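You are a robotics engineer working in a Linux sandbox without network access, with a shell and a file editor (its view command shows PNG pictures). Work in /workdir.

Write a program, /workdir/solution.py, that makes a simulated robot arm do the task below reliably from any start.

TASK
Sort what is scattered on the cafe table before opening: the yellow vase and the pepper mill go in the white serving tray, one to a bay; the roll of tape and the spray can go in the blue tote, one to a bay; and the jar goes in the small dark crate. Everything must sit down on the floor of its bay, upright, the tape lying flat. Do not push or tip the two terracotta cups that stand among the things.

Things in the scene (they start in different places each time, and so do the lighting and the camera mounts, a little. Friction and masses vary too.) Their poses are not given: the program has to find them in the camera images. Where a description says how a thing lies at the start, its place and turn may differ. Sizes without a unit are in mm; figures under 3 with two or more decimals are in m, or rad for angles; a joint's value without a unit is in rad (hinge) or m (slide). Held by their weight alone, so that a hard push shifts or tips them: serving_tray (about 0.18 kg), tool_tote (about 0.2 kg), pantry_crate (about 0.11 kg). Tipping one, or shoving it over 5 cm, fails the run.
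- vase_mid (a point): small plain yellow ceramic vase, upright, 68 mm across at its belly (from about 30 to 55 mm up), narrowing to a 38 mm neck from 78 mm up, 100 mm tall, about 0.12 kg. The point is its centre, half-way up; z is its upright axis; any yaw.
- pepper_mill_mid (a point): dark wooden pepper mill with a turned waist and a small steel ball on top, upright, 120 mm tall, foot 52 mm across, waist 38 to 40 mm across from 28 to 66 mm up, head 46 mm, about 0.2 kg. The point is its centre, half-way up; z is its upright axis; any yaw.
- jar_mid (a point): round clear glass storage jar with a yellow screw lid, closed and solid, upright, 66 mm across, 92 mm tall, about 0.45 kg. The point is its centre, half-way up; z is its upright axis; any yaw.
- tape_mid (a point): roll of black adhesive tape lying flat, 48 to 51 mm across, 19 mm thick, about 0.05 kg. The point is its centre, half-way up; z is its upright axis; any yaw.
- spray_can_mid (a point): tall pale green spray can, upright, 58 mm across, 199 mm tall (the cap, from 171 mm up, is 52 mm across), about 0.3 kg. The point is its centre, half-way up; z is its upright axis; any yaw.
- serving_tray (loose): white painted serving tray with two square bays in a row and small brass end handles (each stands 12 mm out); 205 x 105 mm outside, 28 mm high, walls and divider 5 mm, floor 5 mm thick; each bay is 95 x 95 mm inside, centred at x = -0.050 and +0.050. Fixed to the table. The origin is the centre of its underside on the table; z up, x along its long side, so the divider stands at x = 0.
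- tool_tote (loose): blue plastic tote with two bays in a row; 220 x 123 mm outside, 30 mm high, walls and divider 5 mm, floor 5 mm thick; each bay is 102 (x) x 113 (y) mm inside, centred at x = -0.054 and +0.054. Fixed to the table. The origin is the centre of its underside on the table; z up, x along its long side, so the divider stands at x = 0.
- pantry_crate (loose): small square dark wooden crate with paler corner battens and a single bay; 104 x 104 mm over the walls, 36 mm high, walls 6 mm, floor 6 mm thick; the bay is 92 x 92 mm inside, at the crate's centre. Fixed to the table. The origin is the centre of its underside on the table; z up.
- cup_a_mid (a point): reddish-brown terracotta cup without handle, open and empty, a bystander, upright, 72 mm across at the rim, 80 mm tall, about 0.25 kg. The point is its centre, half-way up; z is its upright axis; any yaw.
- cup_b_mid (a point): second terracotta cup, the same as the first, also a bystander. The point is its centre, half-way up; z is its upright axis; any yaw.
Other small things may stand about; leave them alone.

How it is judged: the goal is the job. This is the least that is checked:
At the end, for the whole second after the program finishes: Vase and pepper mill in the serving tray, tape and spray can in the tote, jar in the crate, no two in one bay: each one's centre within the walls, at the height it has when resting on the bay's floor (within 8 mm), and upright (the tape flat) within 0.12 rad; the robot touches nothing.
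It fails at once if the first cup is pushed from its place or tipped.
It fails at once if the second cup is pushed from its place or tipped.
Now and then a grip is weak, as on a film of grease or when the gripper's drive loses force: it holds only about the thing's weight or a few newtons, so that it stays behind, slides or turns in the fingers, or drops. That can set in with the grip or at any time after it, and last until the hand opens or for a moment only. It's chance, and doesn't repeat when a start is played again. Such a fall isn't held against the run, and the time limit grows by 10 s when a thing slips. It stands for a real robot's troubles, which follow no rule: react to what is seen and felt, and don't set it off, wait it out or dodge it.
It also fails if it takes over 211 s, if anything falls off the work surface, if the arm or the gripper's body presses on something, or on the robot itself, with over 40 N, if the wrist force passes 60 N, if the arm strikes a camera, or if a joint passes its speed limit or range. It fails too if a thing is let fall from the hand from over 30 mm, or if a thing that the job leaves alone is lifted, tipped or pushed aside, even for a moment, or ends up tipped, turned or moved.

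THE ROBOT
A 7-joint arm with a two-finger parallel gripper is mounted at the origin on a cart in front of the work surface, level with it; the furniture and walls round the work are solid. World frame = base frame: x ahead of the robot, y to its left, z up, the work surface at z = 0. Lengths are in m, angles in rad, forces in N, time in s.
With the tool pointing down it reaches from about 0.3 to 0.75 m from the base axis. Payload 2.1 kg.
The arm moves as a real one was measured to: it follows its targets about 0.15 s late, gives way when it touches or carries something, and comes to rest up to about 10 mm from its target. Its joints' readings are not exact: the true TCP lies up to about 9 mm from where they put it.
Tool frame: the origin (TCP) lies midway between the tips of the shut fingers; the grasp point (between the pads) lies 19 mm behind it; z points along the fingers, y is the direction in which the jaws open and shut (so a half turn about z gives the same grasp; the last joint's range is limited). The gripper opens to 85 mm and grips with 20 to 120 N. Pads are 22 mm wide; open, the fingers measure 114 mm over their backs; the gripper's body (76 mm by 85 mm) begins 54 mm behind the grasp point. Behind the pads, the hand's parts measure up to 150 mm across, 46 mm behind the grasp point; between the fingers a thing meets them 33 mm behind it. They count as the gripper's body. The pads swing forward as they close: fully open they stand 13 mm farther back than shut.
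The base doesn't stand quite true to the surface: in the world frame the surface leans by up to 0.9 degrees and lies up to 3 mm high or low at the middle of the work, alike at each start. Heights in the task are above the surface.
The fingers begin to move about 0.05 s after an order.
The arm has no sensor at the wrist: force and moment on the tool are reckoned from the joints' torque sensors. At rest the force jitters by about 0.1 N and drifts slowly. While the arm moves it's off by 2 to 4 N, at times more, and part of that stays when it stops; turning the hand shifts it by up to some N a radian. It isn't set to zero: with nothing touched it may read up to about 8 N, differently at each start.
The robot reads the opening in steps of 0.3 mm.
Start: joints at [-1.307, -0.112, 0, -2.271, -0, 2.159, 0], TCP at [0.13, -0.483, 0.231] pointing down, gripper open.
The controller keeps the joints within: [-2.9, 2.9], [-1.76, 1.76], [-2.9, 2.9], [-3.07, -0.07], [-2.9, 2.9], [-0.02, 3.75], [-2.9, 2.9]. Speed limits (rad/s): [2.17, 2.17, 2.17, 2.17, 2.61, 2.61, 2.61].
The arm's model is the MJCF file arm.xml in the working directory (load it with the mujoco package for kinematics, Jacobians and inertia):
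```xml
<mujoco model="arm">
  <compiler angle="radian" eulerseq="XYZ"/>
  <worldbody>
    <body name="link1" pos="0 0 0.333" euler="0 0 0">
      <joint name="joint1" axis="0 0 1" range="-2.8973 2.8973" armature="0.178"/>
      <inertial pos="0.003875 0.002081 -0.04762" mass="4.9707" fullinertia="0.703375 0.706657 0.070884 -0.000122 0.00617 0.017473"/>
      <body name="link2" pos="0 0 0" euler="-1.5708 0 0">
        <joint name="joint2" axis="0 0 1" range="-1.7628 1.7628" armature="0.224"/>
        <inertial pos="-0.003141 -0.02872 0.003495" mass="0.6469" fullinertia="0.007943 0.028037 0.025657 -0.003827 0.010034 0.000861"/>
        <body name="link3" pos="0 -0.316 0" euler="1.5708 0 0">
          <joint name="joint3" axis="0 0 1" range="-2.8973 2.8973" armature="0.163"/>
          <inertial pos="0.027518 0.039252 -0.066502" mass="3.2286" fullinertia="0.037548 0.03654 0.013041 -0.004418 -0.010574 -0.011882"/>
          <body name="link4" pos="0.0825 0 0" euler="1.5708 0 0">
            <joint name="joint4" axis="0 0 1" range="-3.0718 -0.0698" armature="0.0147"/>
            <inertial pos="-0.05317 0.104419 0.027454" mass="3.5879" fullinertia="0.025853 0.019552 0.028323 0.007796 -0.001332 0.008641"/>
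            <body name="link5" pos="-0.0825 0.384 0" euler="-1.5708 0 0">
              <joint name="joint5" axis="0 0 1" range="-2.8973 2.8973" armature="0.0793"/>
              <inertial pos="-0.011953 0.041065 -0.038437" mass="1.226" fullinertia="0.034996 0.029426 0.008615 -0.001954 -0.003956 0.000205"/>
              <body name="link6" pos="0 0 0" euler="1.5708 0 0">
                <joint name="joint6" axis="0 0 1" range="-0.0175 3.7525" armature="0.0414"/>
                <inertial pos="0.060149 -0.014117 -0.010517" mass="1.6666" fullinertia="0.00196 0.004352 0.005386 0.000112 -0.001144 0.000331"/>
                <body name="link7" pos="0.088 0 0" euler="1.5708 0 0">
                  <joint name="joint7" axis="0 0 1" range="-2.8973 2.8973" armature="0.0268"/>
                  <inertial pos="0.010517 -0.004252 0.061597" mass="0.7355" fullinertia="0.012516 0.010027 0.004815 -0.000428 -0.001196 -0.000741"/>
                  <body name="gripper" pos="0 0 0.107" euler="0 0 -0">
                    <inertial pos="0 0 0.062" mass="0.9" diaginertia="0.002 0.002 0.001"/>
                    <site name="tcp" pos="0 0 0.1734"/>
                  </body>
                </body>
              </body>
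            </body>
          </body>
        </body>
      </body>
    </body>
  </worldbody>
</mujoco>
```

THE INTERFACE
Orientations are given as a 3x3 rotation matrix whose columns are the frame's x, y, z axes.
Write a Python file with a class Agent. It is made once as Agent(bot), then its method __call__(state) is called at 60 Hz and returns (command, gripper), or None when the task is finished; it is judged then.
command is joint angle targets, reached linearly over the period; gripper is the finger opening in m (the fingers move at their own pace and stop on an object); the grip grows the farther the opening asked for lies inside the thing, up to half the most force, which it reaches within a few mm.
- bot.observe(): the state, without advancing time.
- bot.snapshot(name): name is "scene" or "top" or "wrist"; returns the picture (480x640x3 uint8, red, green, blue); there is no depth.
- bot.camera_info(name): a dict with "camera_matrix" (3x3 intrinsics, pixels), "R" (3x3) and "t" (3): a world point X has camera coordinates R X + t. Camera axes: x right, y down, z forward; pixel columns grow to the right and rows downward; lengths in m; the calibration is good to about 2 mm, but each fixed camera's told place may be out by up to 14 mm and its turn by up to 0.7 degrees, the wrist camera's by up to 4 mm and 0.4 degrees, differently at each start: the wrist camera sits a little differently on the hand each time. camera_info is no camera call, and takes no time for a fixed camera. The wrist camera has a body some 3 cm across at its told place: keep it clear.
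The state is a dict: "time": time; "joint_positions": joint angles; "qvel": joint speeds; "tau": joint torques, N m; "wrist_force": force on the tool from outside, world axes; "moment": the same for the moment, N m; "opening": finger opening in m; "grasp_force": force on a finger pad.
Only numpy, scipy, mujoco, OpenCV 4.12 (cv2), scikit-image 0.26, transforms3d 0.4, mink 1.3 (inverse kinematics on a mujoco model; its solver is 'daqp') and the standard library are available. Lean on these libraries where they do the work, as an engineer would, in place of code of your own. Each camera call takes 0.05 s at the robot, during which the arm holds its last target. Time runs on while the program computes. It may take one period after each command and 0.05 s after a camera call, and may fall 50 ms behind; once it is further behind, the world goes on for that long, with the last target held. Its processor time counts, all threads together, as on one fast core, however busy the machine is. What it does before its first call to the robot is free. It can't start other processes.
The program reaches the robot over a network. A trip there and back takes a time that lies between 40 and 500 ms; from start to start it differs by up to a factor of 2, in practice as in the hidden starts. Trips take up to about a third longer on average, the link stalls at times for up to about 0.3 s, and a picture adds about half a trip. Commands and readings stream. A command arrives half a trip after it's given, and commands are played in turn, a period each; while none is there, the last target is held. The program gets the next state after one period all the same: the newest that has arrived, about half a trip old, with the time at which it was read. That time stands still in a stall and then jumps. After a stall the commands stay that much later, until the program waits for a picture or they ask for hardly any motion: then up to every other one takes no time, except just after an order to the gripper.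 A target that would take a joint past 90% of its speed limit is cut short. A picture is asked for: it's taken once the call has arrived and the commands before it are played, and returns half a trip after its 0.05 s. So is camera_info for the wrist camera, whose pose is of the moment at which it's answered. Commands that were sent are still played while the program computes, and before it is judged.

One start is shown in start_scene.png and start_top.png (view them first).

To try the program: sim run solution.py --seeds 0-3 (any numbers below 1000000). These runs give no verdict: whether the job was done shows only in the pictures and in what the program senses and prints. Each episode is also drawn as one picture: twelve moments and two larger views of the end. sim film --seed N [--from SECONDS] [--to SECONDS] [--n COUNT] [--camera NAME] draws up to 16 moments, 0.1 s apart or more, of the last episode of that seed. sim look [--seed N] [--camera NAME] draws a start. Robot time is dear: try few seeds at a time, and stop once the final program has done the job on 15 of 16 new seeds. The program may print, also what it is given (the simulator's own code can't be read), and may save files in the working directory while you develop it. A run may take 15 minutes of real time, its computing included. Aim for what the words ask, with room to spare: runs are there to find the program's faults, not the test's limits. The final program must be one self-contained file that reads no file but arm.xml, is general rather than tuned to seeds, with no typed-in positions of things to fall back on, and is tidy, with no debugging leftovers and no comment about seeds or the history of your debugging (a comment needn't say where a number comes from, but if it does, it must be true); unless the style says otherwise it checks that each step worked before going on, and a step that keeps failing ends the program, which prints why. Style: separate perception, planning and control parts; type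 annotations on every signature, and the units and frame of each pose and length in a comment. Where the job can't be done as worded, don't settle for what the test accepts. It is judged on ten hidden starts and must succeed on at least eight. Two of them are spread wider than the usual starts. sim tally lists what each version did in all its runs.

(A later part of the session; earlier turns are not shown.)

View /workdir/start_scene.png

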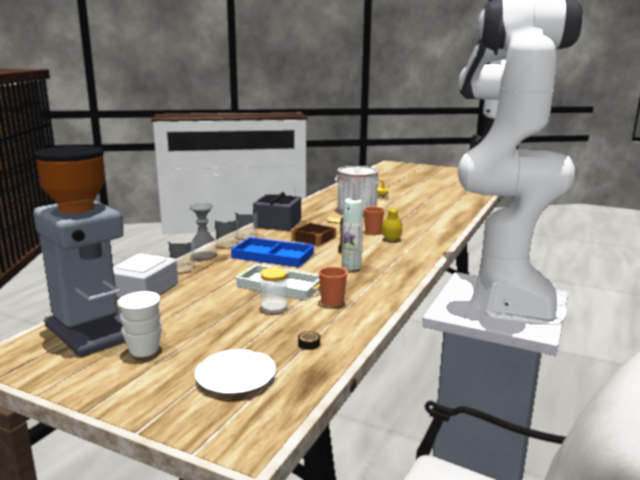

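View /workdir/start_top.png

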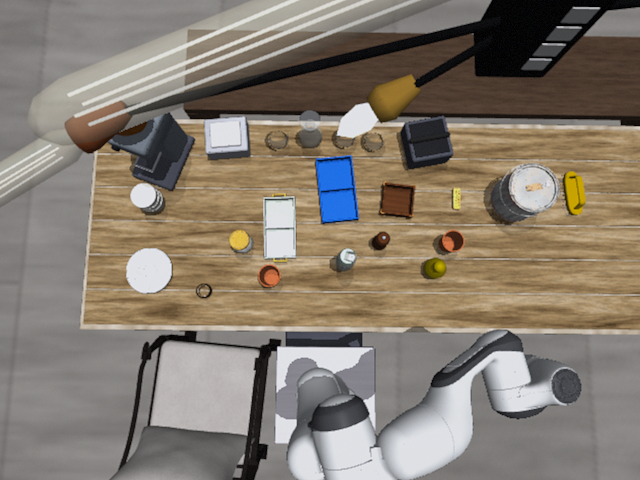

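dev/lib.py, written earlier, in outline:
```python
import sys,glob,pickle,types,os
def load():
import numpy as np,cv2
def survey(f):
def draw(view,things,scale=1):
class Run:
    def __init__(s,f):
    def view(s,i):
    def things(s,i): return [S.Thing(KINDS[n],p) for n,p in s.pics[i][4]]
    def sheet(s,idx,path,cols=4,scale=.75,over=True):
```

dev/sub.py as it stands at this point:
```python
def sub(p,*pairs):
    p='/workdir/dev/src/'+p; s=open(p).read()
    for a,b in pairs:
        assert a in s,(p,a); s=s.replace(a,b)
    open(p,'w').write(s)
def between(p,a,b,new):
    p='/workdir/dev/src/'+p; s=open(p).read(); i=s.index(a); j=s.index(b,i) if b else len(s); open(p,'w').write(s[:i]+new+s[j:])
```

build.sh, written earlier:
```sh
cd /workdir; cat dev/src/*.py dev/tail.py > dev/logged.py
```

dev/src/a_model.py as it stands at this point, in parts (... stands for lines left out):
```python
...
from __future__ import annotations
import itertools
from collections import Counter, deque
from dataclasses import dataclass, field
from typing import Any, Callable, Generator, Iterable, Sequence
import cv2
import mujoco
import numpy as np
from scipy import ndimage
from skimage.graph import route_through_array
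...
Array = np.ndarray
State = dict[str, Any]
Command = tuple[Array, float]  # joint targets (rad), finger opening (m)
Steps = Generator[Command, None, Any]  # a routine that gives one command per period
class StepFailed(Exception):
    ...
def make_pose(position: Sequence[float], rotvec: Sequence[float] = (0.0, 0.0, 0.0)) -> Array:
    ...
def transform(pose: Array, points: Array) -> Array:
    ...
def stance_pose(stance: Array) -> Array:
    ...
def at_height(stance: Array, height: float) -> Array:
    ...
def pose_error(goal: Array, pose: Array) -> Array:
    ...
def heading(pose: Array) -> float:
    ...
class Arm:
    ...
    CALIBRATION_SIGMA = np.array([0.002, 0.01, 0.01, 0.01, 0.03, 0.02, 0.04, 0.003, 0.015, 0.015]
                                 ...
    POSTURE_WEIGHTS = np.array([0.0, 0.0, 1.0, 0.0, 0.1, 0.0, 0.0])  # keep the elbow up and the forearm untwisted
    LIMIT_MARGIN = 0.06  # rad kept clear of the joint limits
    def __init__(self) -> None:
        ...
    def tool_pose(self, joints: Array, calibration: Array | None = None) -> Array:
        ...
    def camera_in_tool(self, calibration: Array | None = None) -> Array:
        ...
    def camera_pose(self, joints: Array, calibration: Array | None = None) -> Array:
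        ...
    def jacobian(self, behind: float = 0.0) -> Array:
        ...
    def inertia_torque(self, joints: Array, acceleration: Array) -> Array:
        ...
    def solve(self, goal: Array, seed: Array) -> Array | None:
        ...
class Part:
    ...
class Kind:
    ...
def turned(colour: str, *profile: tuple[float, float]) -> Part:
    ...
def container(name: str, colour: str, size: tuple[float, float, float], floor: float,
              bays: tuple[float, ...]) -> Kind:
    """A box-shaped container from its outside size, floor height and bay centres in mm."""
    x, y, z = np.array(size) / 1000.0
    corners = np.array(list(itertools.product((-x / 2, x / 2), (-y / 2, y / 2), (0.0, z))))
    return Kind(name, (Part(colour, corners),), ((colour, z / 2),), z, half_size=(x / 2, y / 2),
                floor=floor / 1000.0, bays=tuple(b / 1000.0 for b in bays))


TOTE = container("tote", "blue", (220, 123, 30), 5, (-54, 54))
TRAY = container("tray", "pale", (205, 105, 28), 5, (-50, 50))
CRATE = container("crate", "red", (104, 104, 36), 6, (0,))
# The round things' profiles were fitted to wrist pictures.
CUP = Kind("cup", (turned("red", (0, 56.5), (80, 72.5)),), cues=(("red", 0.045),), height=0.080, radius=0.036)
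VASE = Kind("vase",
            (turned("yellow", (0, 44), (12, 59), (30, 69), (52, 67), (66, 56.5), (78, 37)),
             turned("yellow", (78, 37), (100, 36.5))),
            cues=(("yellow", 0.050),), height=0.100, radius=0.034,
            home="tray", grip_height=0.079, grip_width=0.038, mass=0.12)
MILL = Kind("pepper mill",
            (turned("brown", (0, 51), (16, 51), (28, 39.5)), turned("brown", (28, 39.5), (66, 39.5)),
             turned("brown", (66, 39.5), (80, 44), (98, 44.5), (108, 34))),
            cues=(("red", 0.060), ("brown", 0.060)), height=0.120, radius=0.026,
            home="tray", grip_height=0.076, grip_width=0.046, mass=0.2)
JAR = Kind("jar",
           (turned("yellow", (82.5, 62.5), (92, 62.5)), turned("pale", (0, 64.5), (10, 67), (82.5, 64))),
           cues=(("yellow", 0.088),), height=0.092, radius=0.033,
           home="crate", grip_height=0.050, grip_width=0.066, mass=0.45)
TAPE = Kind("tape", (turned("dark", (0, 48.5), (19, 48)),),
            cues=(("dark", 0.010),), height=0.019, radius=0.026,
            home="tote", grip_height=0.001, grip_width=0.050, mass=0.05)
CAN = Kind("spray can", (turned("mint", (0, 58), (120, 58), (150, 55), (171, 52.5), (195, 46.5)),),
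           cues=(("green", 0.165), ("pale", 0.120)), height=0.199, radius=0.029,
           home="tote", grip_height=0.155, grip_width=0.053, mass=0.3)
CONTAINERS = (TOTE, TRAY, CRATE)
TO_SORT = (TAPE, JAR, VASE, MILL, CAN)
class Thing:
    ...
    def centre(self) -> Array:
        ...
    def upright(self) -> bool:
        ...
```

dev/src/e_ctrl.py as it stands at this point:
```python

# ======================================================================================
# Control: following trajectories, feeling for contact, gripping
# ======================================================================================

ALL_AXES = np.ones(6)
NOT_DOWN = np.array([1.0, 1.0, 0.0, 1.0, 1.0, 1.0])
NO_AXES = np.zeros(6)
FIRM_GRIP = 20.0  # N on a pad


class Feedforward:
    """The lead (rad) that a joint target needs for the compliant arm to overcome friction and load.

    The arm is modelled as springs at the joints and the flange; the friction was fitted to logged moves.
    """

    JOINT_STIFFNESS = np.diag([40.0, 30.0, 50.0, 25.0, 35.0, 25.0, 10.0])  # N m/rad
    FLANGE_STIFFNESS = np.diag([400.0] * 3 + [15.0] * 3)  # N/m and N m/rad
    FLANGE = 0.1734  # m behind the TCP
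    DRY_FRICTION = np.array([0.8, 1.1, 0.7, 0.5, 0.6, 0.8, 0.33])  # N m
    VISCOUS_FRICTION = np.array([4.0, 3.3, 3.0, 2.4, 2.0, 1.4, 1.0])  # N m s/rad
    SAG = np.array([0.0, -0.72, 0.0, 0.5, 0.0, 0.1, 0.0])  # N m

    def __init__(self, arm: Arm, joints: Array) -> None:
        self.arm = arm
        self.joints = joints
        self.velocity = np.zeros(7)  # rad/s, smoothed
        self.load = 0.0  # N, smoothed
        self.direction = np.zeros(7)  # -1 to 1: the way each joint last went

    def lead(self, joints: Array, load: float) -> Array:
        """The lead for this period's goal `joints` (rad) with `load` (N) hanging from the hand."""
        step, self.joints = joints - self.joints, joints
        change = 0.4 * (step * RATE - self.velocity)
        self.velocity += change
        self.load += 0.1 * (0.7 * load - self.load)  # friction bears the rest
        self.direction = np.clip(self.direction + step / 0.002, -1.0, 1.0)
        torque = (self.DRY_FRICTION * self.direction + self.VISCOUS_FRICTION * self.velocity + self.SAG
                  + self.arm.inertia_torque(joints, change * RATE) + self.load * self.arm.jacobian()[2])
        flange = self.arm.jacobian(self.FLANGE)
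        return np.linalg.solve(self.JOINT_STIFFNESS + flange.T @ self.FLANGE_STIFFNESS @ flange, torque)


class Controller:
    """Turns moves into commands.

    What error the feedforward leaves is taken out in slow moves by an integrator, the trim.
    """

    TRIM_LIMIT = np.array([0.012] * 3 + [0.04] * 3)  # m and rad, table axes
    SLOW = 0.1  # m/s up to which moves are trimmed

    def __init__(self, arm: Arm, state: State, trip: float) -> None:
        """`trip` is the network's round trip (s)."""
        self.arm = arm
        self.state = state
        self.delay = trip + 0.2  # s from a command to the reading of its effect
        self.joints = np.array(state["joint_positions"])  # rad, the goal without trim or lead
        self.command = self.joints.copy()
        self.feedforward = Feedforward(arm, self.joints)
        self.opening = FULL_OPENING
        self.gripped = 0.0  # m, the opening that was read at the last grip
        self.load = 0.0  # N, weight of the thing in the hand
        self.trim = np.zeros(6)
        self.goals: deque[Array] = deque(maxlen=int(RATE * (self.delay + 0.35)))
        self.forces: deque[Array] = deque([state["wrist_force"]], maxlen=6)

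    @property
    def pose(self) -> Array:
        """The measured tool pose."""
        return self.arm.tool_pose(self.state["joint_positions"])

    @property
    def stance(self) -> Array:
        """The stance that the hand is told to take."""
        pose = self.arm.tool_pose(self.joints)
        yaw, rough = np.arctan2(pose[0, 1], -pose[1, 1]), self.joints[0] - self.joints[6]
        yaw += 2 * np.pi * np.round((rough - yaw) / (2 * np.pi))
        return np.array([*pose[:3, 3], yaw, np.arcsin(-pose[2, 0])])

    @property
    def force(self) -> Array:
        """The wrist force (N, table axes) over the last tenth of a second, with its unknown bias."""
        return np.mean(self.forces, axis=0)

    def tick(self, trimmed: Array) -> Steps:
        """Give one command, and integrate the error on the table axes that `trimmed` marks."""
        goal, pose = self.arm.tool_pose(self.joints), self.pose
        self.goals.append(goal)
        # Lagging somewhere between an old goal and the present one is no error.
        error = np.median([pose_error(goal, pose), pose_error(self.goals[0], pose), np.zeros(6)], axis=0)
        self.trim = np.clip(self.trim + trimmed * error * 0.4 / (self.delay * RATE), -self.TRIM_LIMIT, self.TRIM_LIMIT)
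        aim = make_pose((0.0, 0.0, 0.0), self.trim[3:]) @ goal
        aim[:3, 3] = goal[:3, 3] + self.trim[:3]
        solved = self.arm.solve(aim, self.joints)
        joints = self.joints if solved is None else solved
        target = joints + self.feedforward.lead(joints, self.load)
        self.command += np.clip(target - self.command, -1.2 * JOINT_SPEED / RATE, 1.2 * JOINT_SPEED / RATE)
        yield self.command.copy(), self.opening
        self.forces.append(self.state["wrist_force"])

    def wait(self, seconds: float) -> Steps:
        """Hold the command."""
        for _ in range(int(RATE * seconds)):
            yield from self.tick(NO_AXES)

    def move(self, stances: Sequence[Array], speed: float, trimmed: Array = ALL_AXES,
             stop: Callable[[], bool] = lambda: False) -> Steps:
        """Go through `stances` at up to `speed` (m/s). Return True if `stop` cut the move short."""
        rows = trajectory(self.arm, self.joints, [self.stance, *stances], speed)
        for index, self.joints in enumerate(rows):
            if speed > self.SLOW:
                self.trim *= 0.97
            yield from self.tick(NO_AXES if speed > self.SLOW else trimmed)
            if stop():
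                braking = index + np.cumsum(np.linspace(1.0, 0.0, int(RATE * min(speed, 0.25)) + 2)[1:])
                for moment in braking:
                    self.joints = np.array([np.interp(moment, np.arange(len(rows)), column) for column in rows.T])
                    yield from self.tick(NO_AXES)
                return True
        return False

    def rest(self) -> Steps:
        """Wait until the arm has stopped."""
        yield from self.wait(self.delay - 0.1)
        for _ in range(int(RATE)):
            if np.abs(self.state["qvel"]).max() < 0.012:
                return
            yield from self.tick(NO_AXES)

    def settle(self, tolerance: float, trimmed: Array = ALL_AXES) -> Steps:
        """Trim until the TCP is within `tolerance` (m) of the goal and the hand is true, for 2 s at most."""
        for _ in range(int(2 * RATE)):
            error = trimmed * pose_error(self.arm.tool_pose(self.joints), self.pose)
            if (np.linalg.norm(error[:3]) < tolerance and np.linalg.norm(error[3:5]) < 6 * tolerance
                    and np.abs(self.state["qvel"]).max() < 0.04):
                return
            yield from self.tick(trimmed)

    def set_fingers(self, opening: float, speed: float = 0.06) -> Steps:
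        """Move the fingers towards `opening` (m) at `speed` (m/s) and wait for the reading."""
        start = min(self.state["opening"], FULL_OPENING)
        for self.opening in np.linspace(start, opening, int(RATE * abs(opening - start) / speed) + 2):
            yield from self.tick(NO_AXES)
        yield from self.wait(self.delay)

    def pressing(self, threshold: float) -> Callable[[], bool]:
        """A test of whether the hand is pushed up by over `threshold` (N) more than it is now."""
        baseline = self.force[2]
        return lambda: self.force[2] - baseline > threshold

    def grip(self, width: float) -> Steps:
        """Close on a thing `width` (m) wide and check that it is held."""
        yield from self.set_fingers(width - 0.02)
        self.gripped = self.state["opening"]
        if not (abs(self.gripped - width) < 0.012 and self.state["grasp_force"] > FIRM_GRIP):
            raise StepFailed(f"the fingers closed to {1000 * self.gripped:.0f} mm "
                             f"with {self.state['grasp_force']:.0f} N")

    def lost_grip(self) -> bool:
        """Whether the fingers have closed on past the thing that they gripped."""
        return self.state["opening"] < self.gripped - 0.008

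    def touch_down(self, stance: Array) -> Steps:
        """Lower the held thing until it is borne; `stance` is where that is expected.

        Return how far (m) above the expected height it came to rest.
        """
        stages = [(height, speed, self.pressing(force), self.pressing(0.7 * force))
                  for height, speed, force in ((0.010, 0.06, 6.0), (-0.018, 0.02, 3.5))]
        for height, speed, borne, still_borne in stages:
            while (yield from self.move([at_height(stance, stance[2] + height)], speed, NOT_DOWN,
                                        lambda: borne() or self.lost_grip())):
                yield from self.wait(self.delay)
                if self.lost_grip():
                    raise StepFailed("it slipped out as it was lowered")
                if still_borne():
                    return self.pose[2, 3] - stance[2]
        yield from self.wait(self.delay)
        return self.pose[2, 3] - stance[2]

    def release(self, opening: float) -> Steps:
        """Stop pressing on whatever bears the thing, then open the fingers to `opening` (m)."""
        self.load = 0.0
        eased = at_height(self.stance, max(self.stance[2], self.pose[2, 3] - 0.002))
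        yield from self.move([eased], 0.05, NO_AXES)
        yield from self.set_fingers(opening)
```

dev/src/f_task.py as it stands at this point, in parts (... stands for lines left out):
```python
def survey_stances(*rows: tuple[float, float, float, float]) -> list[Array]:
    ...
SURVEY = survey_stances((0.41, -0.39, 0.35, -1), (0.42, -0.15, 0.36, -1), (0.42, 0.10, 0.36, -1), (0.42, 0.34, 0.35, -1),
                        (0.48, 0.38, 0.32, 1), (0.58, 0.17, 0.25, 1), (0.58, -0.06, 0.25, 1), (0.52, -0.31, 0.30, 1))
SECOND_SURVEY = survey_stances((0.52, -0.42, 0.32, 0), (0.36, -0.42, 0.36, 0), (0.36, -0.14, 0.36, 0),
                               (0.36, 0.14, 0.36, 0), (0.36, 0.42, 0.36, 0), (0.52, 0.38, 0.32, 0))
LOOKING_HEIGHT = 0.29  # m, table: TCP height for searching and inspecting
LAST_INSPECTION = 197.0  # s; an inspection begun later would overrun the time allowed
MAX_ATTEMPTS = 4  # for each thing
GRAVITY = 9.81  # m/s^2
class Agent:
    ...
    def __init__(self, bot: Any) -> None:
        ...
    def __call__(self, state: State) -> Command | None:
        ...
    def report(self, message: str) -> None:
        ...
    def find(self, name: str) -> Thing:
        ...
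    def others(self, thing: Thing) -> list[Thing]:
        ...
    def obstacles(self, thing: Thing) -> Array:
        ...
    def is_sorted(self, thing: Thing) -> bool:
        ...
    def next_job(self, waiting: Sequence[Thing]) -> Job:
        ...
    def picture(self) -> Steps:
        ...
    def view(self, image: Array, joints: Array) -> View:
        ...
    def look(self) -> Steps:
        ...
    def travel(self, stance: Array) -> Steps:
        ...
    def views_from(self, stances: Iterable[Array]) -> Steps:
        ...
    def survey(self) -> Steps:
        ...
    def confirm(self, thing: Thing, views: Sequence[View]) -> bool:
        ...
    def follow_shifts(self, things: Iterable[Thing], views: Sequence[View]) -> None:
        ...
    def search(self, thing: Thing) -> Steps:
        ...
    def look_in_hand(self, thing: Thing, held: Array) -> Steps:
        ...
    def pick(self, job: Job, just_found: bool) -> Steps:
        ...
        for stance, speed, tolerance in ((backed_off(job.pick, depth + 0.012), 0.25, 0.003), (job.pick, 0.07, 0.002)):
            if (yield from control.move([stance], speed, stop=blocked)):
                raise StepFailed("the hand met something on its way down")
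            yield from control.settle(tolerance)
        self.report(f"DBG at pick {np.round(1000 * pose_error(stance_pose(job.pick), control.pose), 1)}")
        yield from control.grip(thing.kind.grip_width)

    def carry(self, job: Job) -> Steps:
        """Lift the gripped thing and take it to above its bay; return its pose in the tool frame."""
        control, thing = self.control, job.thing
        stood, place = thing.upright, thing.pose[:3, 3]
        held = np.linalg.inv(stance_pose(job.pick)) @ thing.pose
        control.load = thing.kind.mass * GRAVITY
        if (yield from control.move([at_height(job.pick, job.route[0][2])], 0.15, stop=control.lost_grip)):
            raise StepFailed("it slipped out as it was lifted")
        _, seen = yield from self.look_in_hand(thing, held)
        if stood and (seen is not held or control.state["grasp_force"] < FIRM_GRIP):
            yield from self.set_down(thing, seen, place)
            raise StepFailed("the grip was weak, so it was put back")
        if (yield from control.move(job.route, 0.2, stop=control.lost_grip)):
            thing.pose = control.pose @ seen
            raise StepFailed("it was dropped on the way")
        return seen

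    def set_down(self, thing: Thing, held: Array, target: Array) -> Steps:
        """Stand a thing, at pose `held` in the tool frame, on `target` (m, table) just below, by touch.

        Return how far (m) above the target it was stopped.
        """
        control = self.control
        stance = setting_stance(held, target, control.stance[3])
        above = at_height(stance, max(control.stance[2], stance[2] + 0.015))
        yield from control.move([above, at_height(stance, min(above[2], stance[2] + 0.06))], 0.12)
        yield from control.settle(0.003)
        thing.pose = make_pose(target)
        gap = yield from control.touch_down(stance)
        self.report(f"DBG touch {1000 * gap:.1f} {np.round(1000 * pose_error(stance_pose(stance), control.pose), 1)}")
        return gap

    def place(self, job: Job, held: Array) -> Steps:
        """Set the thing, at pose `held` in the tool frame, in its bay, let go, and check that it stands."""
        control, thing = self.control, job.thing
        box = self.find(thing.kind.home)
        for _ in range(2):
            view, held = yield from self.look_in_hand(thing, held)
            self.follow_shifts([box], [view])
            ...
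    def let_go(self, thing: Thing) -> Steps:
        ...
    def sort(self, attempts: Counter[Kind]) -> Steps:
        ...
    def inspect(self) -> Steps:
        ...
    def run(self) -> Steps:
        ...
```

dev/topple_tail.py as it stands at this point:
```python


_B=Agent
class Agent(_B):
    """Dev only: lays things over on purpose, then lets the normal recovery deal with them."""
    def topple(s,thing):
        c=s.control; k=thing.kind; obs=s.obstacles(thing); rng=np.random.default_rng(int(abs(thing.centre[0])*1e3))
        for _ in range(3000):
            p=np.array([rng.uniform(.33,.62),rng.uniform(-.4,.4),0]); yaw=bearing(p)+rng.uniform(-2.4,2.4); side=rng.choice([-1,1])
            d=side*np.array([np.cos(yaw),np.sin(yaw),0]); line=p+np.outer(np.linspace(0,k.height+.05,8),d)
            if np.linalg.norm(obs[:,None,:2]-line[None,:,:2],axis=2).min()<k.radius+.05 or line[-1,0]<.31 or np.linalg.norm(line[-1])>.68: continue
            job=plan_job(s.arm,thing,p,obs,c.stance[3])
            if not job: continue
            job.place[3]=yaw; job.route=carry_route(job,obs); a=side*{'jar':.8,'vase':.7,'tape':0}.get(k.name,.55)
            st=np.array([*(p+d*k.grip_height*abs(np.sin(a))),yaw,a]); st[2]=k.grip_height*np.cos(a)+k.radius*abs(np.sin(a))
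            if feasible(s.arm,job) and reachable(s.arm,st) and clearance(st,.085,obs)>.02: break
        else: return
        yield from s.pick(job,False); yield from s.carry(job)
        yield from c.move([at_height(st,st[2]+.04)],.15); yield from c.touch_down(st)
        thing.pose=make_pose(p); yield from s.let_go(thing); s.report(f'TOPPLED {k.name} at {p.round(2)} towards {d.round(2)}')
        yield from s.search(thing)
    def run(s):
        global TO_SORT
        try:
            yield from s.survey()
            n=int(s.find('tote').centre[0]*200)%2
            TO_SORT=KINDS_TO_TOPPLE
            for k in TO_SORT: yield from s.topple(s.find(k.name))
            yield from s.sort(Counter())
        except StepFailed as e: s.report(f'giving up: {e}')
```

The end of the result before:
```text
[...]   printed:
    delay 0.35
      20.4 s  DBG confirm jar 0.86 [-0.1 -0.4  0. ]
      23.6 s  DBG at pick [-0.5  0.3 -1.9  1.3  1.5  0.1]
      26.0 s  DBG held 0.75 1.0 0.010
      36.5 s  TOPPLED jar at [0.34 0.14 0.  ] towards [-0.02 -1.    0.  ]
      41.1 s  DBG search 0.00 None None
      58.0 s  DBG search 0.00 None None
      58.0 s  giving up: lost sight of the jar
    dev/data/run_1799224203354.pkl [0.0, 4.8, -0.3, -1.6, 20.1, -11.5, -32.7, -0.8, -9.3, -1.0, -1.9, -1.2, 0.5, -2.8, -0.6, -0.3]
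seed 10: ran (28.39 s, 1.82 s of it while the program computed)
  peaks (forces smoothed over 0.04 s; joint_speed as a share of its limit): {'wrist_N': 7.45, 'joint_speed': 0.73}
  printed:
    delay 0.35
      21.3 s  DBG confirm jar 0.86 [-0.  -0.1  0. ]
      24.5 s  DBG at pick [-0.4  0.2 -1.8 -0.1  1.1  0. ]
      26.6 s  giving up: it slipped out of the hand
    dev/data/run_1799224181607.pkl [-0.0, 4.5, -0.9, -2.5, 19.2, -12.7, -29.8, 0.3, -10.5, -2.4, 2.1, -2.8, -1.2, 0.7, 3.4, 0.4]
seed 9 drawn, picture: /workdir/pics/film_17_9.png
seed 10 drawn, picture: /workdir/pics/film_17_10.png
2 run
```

```bash
cd /workdir; python - <<'EOF'
import sys; sys.path.insert(0,'dev')
from lib import *
for n,t0 in (('4136914',24.6),('4135241',23.5),('4181607',24.9)):
    r=Run(n); print(n)
    for l in r.log[::2]:
        if t0<l[0]['time']<t0+1.8: print(round(l[0]['time'],2),round(l[1][1]*1e3),round(l[0]['opening']*1e3,1),round(l[0]['grasp_force'],1),l[0]['wrist_force'][2].round(1),end=' | ')
    print()
r=Run('4203354'); r.sheet(range(9,17),'dev/m.png',over=False)
EOF
```

View /workdir/dev/m.png

View /workdir/pics/film_17_9.png

```text
4136914
24.62 56 70.0 0.0 0.3 | 24.65 54 69.4 0.0 0.2 | 24.68 52 67.8 0.0 0.1 | 24.73 50 64.9 0.0 0.1 | 24.76 48 63.5 0.0 0.2 | 24.8 46 60.9 0.0 0.1 | 24.82 44 59.5 0.0 0.4 | 24.85 42 57.7 0.0 0.2 | 24.9 40 54.7 0.0 0.1 | 24.93 38 53.4 0.0 0.3 | 24.95 36 51.8 0.0 0.4 | 24.98 34 49.7 0.0 0.3 | 25.02 32 47.5 0.0 0.5 | 25.07 30 44.9 2.6 2.8 | 25.08 28 44.1 15.4 10.0 | 25.12 26 42.5 53.0 7.8 | 25.17 26 42.2 59.8 6.8 | 25.18 26 42.2 59.7 7.1 | 25.21 26 42.2 59.7 7.0 | 25.23 26 42.2 59.7 7.1 | 25.29 26 42.2 59.9 4.9 | 25.33 26 42.7 33.5 -0.8 | 25.36 26 43.5 20.9 1.8 | 25.39 26 43.8 17.4 0.9 | 25.43 26 43.8 16.4 0.8 | 25.46 26 43.8 16.0 0.6 | 
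4135241
23.53 59 70.0 0.0 1.5 | 23.57 57 70.0 0.0 1.9 | 23.6 55 69.2 0.0 1.7 | 23.62 53 68.4 0.0 1.7 | 23.65 51 66.5 0.0 1.8 | 23.68 49 64.3 0.0 1.7 | 23.73 47 61.7 0.0 2.0 | 23.77 45 59.5 0.0 1.8 | 23.8 43 57.4 0.0 2.1 | 23.83 41 55.5 0.0 1.8 | 23.85 39 54.5 0.0 1.9 | 23.9 37 51.5 0.0 2.0 | 23.93 35 49.4 0.0 2.2 | 23.95 33 48.3 0.0 2.2 | 23.99 31 45.9 0.0 2.1 | 24.03 29 43.8 19.7 10.9 | 24.06 27 42.7 55.2 9.7 | 24.1 26 42.2 59.9 7.0 | 24.12 26 42.2 59.9 7.2 | 24.15 26 42.2 59.9 7.3 | 24.19 26 42.2 59.9 7.2 | 24.23 26 42.2 60.5 3.8 | 24.25 26 42.2 60.4 2.9 | 24.29 26 43.3 26.1 0.4 | 24.33 26 43.8 15.4 1.4 | 24.37 26 43.8 13.6 1.3 | 24.38 26 43.8 13.4 1.2 | 24.43 26 43.8 13.1 1.4 | 
4181607
24.93 59 75.3 0.0 3.0 | 24.96 57 73.7 0.0 2.9 | 25.01 55 71.3 0.0 3.0 | 25.05 53 68.9 0.4 3.8 | 25.08 51 67.0 27.1 17.2 | 25.11 49 66.2 51.2 2.4 | 25.14 47 65.7 66.4 5.8 | 25.18 46 65.7 66.2 5.2 | 25.19 46 65.7 66.3 5.0 | 25.23 46 65.7 66.3 5.2 | 25.27 46 65.7 66.3 4.9 | 25.32 46 65.7 66.3 5.1 | 25.34 46 65.7 66.3 5.0 | 25.38 46 65.7 66.3 5.2 | 25.41 46 65.7 66.3 4.8 | 25.43 46 65.7 66.3 5.2 | 25.48 46 65.7 66.3 5.2 | 25.5 46 65.7 66.3 5.2 | 25.54 46 65.7 66.3 4.9 | 25.57 46 65.7 66.3 5.0 | 25.6 46 65.7 66.3 5.0 | 25.63 46 65.7 66.3 5.1 | 25.68 46 65.7 66.3 5.0 | 25.71 46 65.7 66.3 5.1 | 25.74 46 65.7 66.3 4.9 | 25.77 46 65.7 66.3 5.0 | 25.8 46 65.7 66.3 5.1 | 25.85 46 65.7 66.3 5.1 | 25.88 46 65.7 66.3 4.4 | 25.92 46 65.4 66.4 0.5 | 25.95 46 65.4 67.4 -3.7 | 25.98 46 65.4 67.4 -4.2 | 26.01 46 65.4 67.4 -3.8 | 26.04 46 65.4 67.4 -4.8 | 26.08 46 65.4 67.4 -4.0 | 26.12 46 65.4 67.4 -4.3 | 26.15 46 63.5 49.1 -0.7 | 26.18 46 63.0 31.5 2.7 | 26.2 46 62.7 31.7 -1.0 | 26.22 46 62.5 31.0 0.2 | 26.27 46 61.4 29.9 -0.2 | 26.27 46 61.4 29.9 -0.2 | 26.27 46 61.4 29.9 -0.2 | 26.27 46 61.4 29.9 -0.2 | 26.27 46 61.4 29.9 -0.2 | 26.43 46 45.9 0.0 2.6 | 26.48 46 45.9 0.0 3.1 | 26.51 46 45.9 0.0 3.2 | 26.54 46 45.9 0.0 2.6 | 26.58 46 45.9 0.0 1.8 |
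```

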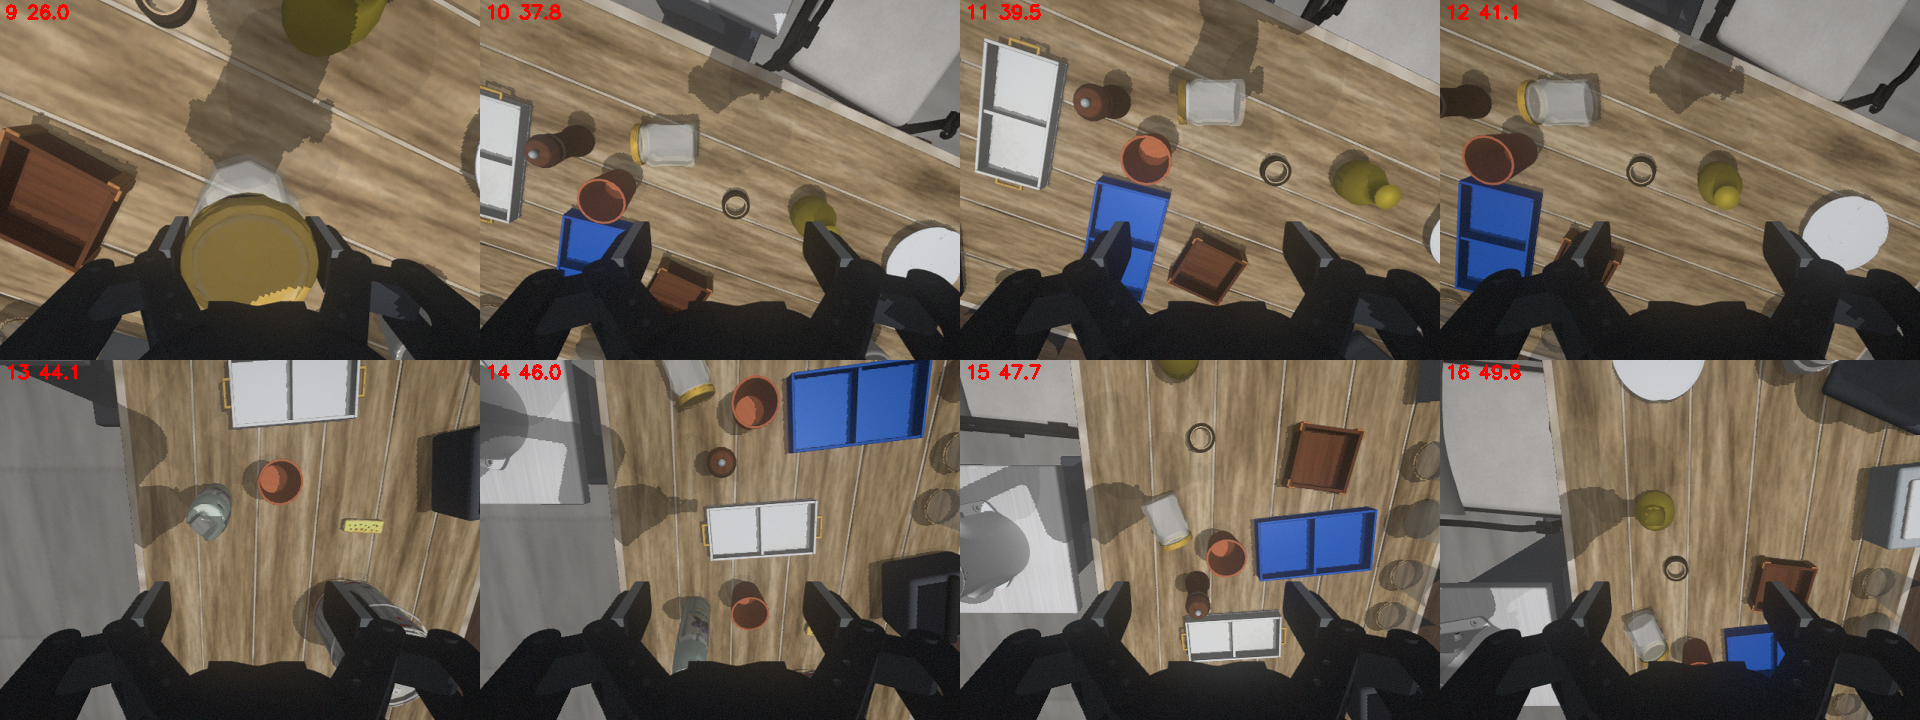

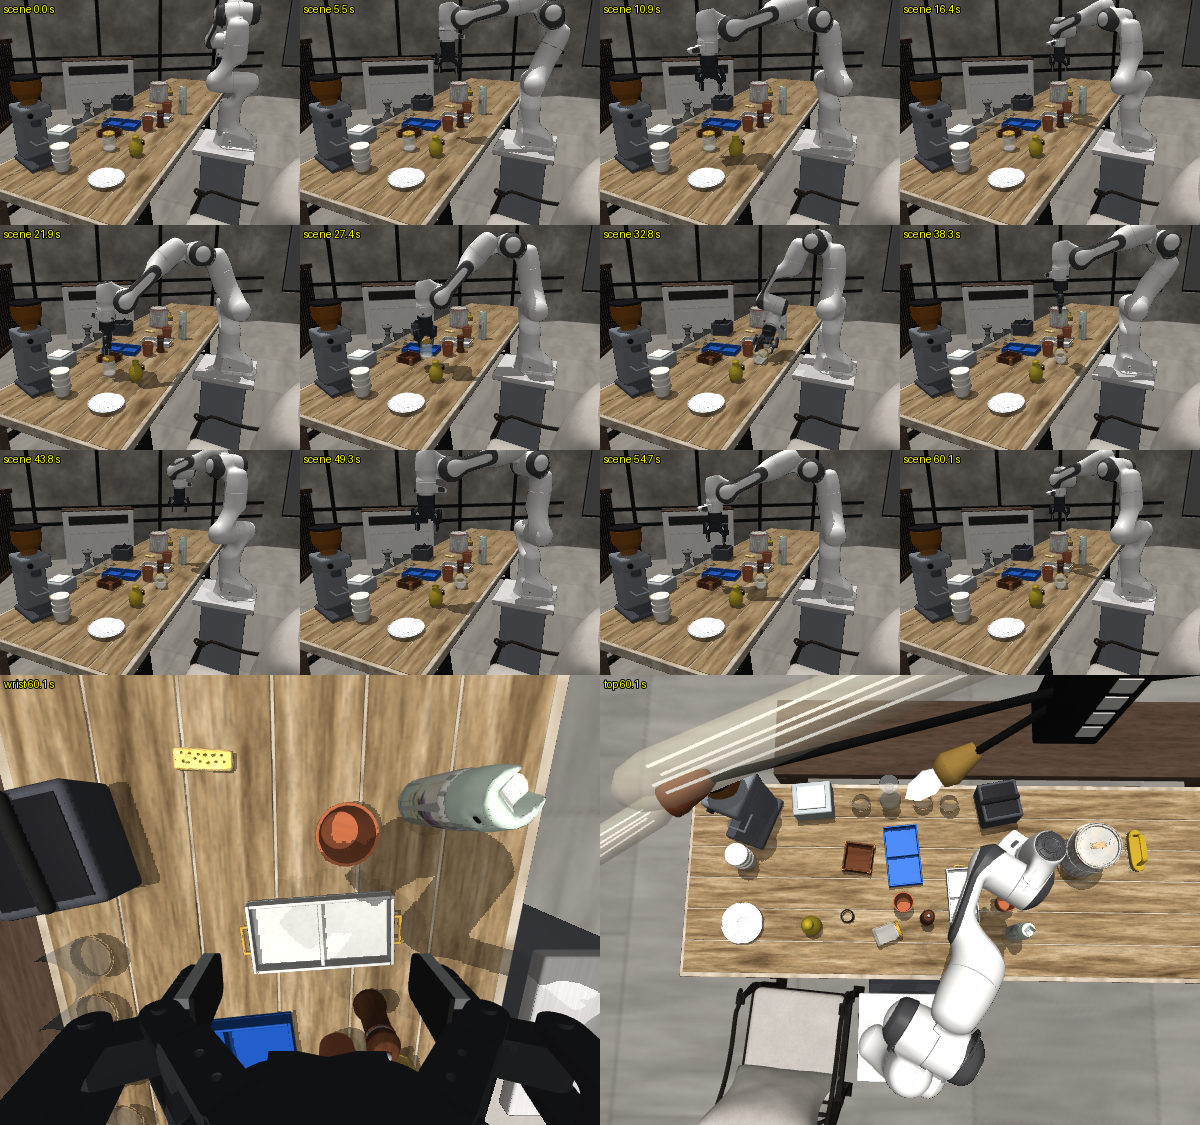

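```bash
cd /workdir/dev; python - <<'EOF'
from sub import *
sub('a_model.py',('cues=(("yellow", 0.088),)','cues=(("yellow", 0.088), ("pale", 0.040))'))
between('e_ctrl.py','    def grip(self','    def lost_grip','''    def grip(self, width: float) -> Steps:
        """Close on a thing `width` (m) wide and check that it is held; a weak grip is taken afresh once."""
        opening = self.opening
        yield from self.set_fingers(width - 0.02)
        if self.weak_grip() and self.state["opening"] > width - 0.012:
            print(f"the grip is only {self.state['grasp_force']:.0f} N; gripping again")
            yield from self.set_fingers(opening)
            yield from self.set_fingers(width - 0.02)
        self.gripped = self.state["opening"]
        if abs(self.gripped - width) > 0.012 or self.weak_grip():
            raise StepFailed(f"the fingers closed to {1000 * self.gripped:.0f} mm "
                             f"with {self.state['grasp_force']:.0f} N")

    def weak_grip(self) -> bool:
        """Whether the pads have pressed with less than a firm grip over the last few readings."""
        return max(self.pad_forces) < FIRM_GRIP

''')
sub('e_ctrl.py',("FIRM_GRIP = 20.0","FIRM_GRIP = 35.0"),
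('''        self.forces: deque''','''        self.pad_forces: deque[float] = deque([0.0], maxlen=4)
        self.forces: deque'''),
('''        self.forces.append(self.state["wrist_force"])
''','''        self.forces.append(self.state["wrist_force"])
        self.pad_forces.append(self.state["grasp_force"])
'''))
between('f_task.py','    def carry(self','    def set_down','''    def carry(self, job: Job) -> Steps:
        """Lift the gripped thing and take it to above its bay; return its pose in the tool frame.

        If the grip weakens over bare table, the thing is stood down there to be gripped afresh.
        """
        control, thing = self.control, job.thing
        stood, origin = thing.upright, thing.pose[:3, 3]
        held = np.linalg.inv(stance_pose(job.pick)) @ thing.pose
        obstacles = self.obstacles(thing)

        def bare_below(margin: float) -> bool:
            place = (stance_pose(control.stance) @ held)[:3, 3]
            gap = np.linalg.norm(obstacles[:, :2] - place[:2], axis=1).min() - thing.kind.radius
            return gap > margin and rest_height(place, self.things) == 0.0

        def failing() -> bool:
            return control.lost_grip() or (stood and control.weak_grip() and bare_below(0.045))

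        control.load = thing.kind.mass * GRAVITY
        yield from control.move([at_height(job.pick, job.route[0][2])], 0.15,
                                stop=control.weak_grip if stood else control.lost_grip)
        _, seen = yield from self.look_in_hand(thing, held)
        if stood and (seen is not held or control.weak_grip() or control.stance[2] < job.route[0][2] - 0.005):
            yield from self.set_down(thing, seen, origin)
            raise StepFailed("the grip weakened as it was lifted, so it was put back")
        if (yield from control.move(job.route, 0.2, stop=failing)):
            thing.pose = stance_pose(control.stance) @ seen
            if control.lost_grip():
                raise StepFailed("it was dropped on the way")
            yield from self.set_down(thing, seen, thing.pose[:3, 3] * (1.0, 1.0, 0.0))
            raise StepFailed("the grip weakened on the way, so it was put down")
        return seen

''')
sub('f_task.py',("bare_below(margin: float)","bare_below()"),("gap > margin","gap > 0.045"),("bare_below(0.045)","bare_below()"))
s=open('topple_tail.py').read()
s=s.replace("            for k in TO_SORT: yield from s.topple(s.find(k.name))\n","""            for k in TO_SORT:
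                for _ in range(2):
                    try: yield from s.topple(s.find(k.name)); break
                    except StepFailed as e:
                        s.report(f'harness: {e}'); yield from s.let_go(s.find(k.name)); yield from s.search(s.find(k.name))
                        if not s.find(k.name).upright: break
""")
open('topple_tail.py','w').write(s)
EOF
cat > t13.py <<'EOF'
from lib import *
import time
r=Run('4203354'); V=[r.view(i) for i in (10,11,12)]; T=r.things(10); O=[t for t in T if t.kind is not S.JAR]
t=time.process_time(); s,f=S.find_fallen(S.JAR,V,O); print(s,f.centre,f.pose[:3,2],time.process_time()-t)
cv2.imwrite('dev/m.png',np.hstack([draw(v,[f],2)[100:600,300:930] for v in V]))
A=S.Agent.__new__(S.Agent); A.arm=r.arm; A.things=O+[f]; A.clutter=r.clutter
A.control=S.Controller(r.arm,dict(joint_positions=V[-1].joints,wrist_force=np.zeros(3)),.15)
t=time.process_time(); j=A.next_job([f]); print(j.pick,j.place,j.clearance,np.round(j.route,2),time.process_time()-t)
EOF
python t13.py
```

View /workdir/dev/m.png

```text
0.7935779816513762 [0.36256716 0.06170814 0.03251679] [ 0.37188756 -0.92764693  0.03421726] 0.5204100700000001
[ 0.36958107  0.04421245  0.01992907 -1.18951999  0.3       ] [ 0.63696338  0.16043972  0.07040749 -1.42325803 -1.23657239] -0.0011350003890523812 [[ 0.37  0.04  0.2  -1.19 -1.24]
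 [ 0.46  0.13  0.2  -1.18 -1.24]
 [ 0.61  0.13  0.2  -1.41 -1.24]
 [ 0.64  0.16  0.2  -1.42 -1.24]] 0.641859027
```

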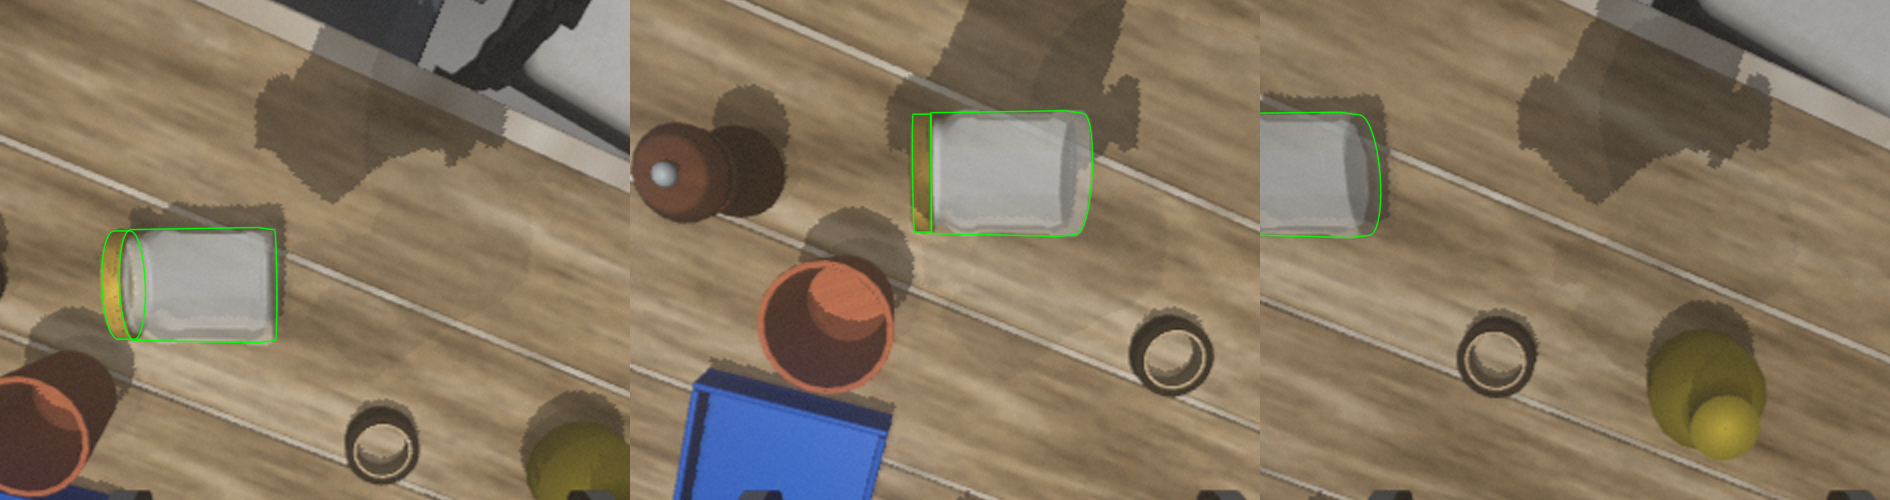

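```bash
cd /workdir; sh dev/build.sh; (sim run dev/topple_a.py --seeds 7-8 > dev/a.txt; sim run dev/topple_b.py --seeds 10-11 > dev/b.txt); cat dev/a.txt dev/b.txt | cut -c1-170
```

```text
seed 7: ran (120.46 s, 5.8 s of it while the program computed)
  peaks (forces smoothed over 0.04 s; joint_speed as a share of its limit): {'wrist_N': 7.91, 'joint_speed': 0.74}
  printed:
    delay 0.35
      21.4 s  DBG confirm pepper mill 0.80 [ 0.3 -0.5  0. ]
      24.5 s  DBG at pick [-0.6  0.4 -1.9  0.4  1.4  0.3]
      27.0 s  DBG held 0.88 1.6 0.010
      37.4 s  TOPPLED pepper mill at [0.37 0.02 0.  ] towards [-0.21  0.98 -0.  ]
      42.2 s  DBG search 0.94 [0.352 0.1   0.025] [-0.23  0.97 -0.04]
      46.1 s  DBG confirm spray can 0.78 [ 0.1 -0.   0. ]
      49.1 s  DBG at pick [-0.6 -0.9 -1.6  1.7 -0.2  2.5]
      51.6 s  DBG held 0.68 1.5 0.001
      62.0 s  TOPPLED spray can at [ 0.37 -0.31  0.  ] towards [-0.22 -0.98 -0.  ]
      66.8 s  DBG search 0.87 [ 0.345 -0.432  0.028] [-0.25 -0.97 -0.01]
      66.8 s  DBG job pepper mill [0.346 0.126 0.012 1.801 0.6  ] [ 0.645 -0.284  0.093 -0.159 -1.016] 0.024 0.175
      73.4 s  DBG at pick [-0.3 -1.4 -1.3 -1.8  2.7 -1.3]
      76.6 s  DBG held 0.90 9.6 0.037
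      76.6 s  the pepper mill sits 10 mm and 0.04 rad off in the hand
      82.9 s  DBG held 0.89 2.7 0.014
      86.6 s  DBG touch 3.1 [-3.2  0.6 -3.1  2.4 16.3  0.2]
      92.9 s  DBG confirm pepper mill 0.81 [ 1.1 -1.3  0. ]
      92.9 s  the pepper mill stands in the tray
      92.9 s  DBG job spray can [ 0.329 -0.497  0.016 -1.823  0.6  ] [ 0.626 -0.004  0.171 -0.261 -0.976] 0.036 0.227
      99.1 s  DBG at pick [ 0.4  1.6 -0.8  0.9  1.2  0.9]
     102.5 s  DBG held 0.72 10.0 0.025
     102.5 s  the spray can sits 10 mm and 0.02 rad off in the hand
     109.1 s  DBG held 0.68 10.0 0.052
     109.1 s  the spray can sits 10 mm and 0.05 rad off in the hand
     112.5 s  DBG touch 3.4 [-3.1  0.8 -3.4  6.1 17.4 -0.4]
     118.5 s  DBG confirm spray can 0.87 [-0.1  0.1  0. ]
     118.5 s  the spray can stands in the tote
    dev/data/run_1799224426581.pkl [0.0, 3.6, -2.4, -3.5, 18.5, -11.8, -26.3, -0.4, -10.0, -0.0, 0.5, -1.1, 0.2, 3.2, 0.6, -0.2]
seed 8: ran (98.62 s, 7.92 s of it while the program computed)
  peaks (forces smoothed over 0.04 s; joint_speed as a share of its limit): {'wrist_N': 6.61, 'joint_speed': 0.74}
  printed:
    delay 0.35
      20.5 s  DBG confirm pepper mill 0.80 [ 0.3 -0.1  0. ]
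      23.6 s  DBG at pick [-0.6  0.4 -1.8  1.8  1.5 -1.2]
      26.0 s  DBG held 0.90 1.4 0.011
      36.0 s  TOPPLED pepper mill at [0.44 0.01 0.  ] towards [-0.78  0.63 -0.  ]
      40.6 s  DBG search 0.94 [0.371 0.057 0.025] [-0.83  0.56 -0.03]
      43.4 s  DBG confirm spray can 0.76 [ 0.2 -0.4  0. ]
      46.0 s  DBG at pick [-0.9  0.4 -1.7 -0.1  2.8 -0.6]
      48.4 s  DBG held 0.78 1.3 0.005
      63.7 s  TOPPLED spray can at [ 0.51 -0.39  0.  ] towards [-0.74 -0.67 -0.  ]
      68.4 s  DBG search 0.88 [ 0.403 -0.473  0.029] [-0.71 -0.7  -0.  ]
      68.4 s  DBG job spray can [ 0.357 -0.518  0.019  0.778 -0.8  ] [ 0.563 -0.169  0.169  0.5    0.773] 0.031 0.225
      77.3 s  DBG at pick [ 1.5  0.9 -0.5  3.4 -1.6  1.9]
      80.8 s  DBG held 0.79 8.4 0.053
      80.8 s  the spray can sits 8 mm and 0.05 rad off in the hand
      86.7 s  DBG held 0.87 8.4 0.052
      86.7 s  the spray can sits 8 mm and 0.05 rad off in the hand
      89.7 s  DBG touch -0.9 [ 0.3  0.6  0.9 -0.6 -0.3  1. ]
      94.8 s  DBG confirm spray can 0.75 [-0.5 -0.8  0. ]
      94.8 s  the spray can stands in the tote
      94.8 s  giving up: no free way to move the pepper mill
    dev/data/run_1799224408487.pkl [0.0, 2.7, -2.6, -4.5, 18.8, -11.1, -34.1, -0.6, -11.0, -0.6, 1.0, -2.1, 0.1, 0.7, -1.6, -1.0]
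seed 7 drawn, picture: /workdir/pics/film_19_7.png
seed 8 drawn, picture: /workdir/pics/film_19_8.png
2 run
seed 10: ran (96.81 s, 3.69 s of it while the program computed)
  peaks (forces smoothed over 0.04 s; joint_speed as a share of its limit): {'wrist_N': 7.42, 'joint_speed': 0.73}
  printed:
    delay 0.35
      21.7 s  DBG confirm jar 0.86 [-0.  -0.1  0. ]
      24.9 s  DBG at pick [-0.5  0.2 -1.8 -0.1  1.   0. ]
      27.4 s  DBG held 0.80 1.4 0.006
      38.4 s  TOPPLED jar at [ 0.51 -0.4   0.  ] towards [-0.53 -0.85  0.  ]
      43.2 s  DBG search 0.83 [ 0.496 -0.464  0.034] [-0.27 -0.96  0.01]
      47.4 s  DBG confirm vase 0.82 [ 0.  -0.1  0. ]
      50.9 s  DBG at pick [ 0.2  0.3 -2.   0.8 -1.   0.2]
      53.4 s  DBG held 0.74 3.3 0.042
      64.6 s  TOPPLED vase at [0.49 0.38 0.  ] towards [-0.72  0.7   0.  ]
      69.5 s  DBG search 0.82 [0.418 0.425 0.03 ] [-0.63  0.72 -0.3 ]
      69.5 s  DBG job jar [ 0.491 -0.483  0.021  1.301 -0.3  ] [0.621 0.238 0.071 1.816 1.263] 0.021 0.224
      77.1 s  DBG at pick [ 0.4 -0.3 -1.9  0.9  0.5  0.2]
      80.4 s  DBG held 0.83 0.4 0.008
      88.0 s  DBG held 0.83 1.0 0.001
      92.2 s  DBG touch 2.9 [-1.9 -0.2 -2.9  7.3  7.  -2.5]
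      95.3 s  trouble with the jar: the arm cannot reach [0.61 0.28 0.23 1.63 1.09]
      95.3 s  giving up: the arm cannot reach [0.6  0.34 0.25 1.82 1.26]
    dev/data/run_1799224537940.pkl [-0.0, 4.5, -0.9, -2.5, 19.2, -12.7, -29.8, 0.3, -10.5, -2.4, 2.1, -2.8, -1.2, 0.7, 3.4, 0.4]
seed 11: ran (136.82 s, 7.5 s of it while the program computed)
  peaks (forces smoothed over 0.04 s; joint_speed as a share of its limit): {'wrist_N': 16.82, 'joint_speed': 0.73}
  printed:
    delay 0.35
      22.4 s  DBG confirm jar 0.86 [-0.1  0.   0. ]
      25.7 s  DBG at pick [-0.5 -0.1 -1.9 -0.5  0.7  0.1]
    the grip is only 28 N; gripping again
      29.9 s  DBG held 0.71 9.7 0.005
      29.9 s  the jar sits 10 mm and 0.01 rad off in the hand
      33.4 s  DBG touch 2.2 [-1.6 -0.  -2.2 -0.2  6.6  0.4]
      33.4 s  harness: the grip weakened as it was lifted, so it was put back
      41.1 s  DBG search 0.99 [0.548 0.097 0.046] [0. 0. 1.]
      44.2 s  DBG confirm jar 0.86 [-0.  -0.2  0. ]
      47.7 s  DBG at pick [-0.6  0.1 -1.8  0.8  0.4  0.3]
      50.2 s  DBG held 0.76 1.9 0.003
      61.2 s  TOPPLED jar at [0.39 0.07 0.  ] towards [-0.49 -0.87 -0.  ]
      65.9 s  DBG search 0.76 [0.35  0.001 0.031] [-0.71 -0.71  0.01]
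      69.2 s  DBG confirm vase 0.82 [-0.3  0.1  0. ]
      72.5 s  DBG at pick [-0.5  0.1 -1.9 -0.5  0.9 -0.1]
      75.0 s  DBG held 0.73 10.3 0.031
      75.0 s  the vase sits 10 mm and 0.03 rad off in the hand
      78.7 s  DBG touch -2.4 [-3.1 -0.7  2.4 -5.8  7.5  0.2]
      78.7 s  harness: the grip weakened as it was lifted, so it was put back
      86.5 s  DBG search 0.98 [0.283 0.35  0.05 ] [0. 0. 1.]
      88.5 s  DBG confirm vase 0.81 [-0.  -0.1  0. ]
      91.8 s  DBG at pick [-0.1 -0.4 -1.8 -1.1  1.2  5.1]
      94.3 s  DBG held 0.79 5.6 0.070
     104.9 s  TOPPLED vase at [0.41 0.37 0.  ] towards [-0.27 -0.96 -0.  ]
     109.9 s  DBG search 0.82 [0.372 0.286 0.027] [-0.29 -0.93 -0.22]
     109.9 s  DBG job vase [ 0.364  0.258  0.009  1.274 -0.8  ] [0.645 0.257 0.087 1.956 0.99 ] 0.021 0.143
     117.7 s  DBG at pick [ 0.5  0.5 -1.8 -0.3  0.   1.3]
     120.7 s  DBG held 0.45 16.2 0.150
     120.7 s  the vase sits 16 mm and 0.15 rad off in the hand
     126.1 s  DBG held 0.46 4.8 0.050
     130.8 s  DBG touch -6.9 [-0.9 -0.3  6.9  8.5  5.1 -3.1]
     133.9 s  trouble with the vase: the arm cannot reach [0.63 0.3  0.23 1.66 0.93]
     135.2 s  giving up: the arm cannot reach [0.61 0.35 0.26 1.86 1.07]
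    dev/data/run_1799224608312.pkl [0.0, 2.1, -2.0, -4.1, 19.3, -12.8, -32.2, -0.5, -10.3, -2.7, -0.6, -3.6, -0.5, 1.7, -4.7, -1.7]
seed 10 drawn, picture: /workdir/pics/film_21_10.png
seed 11 drawn, picture: /workdir/pics/film_21_11.png
2 run
```

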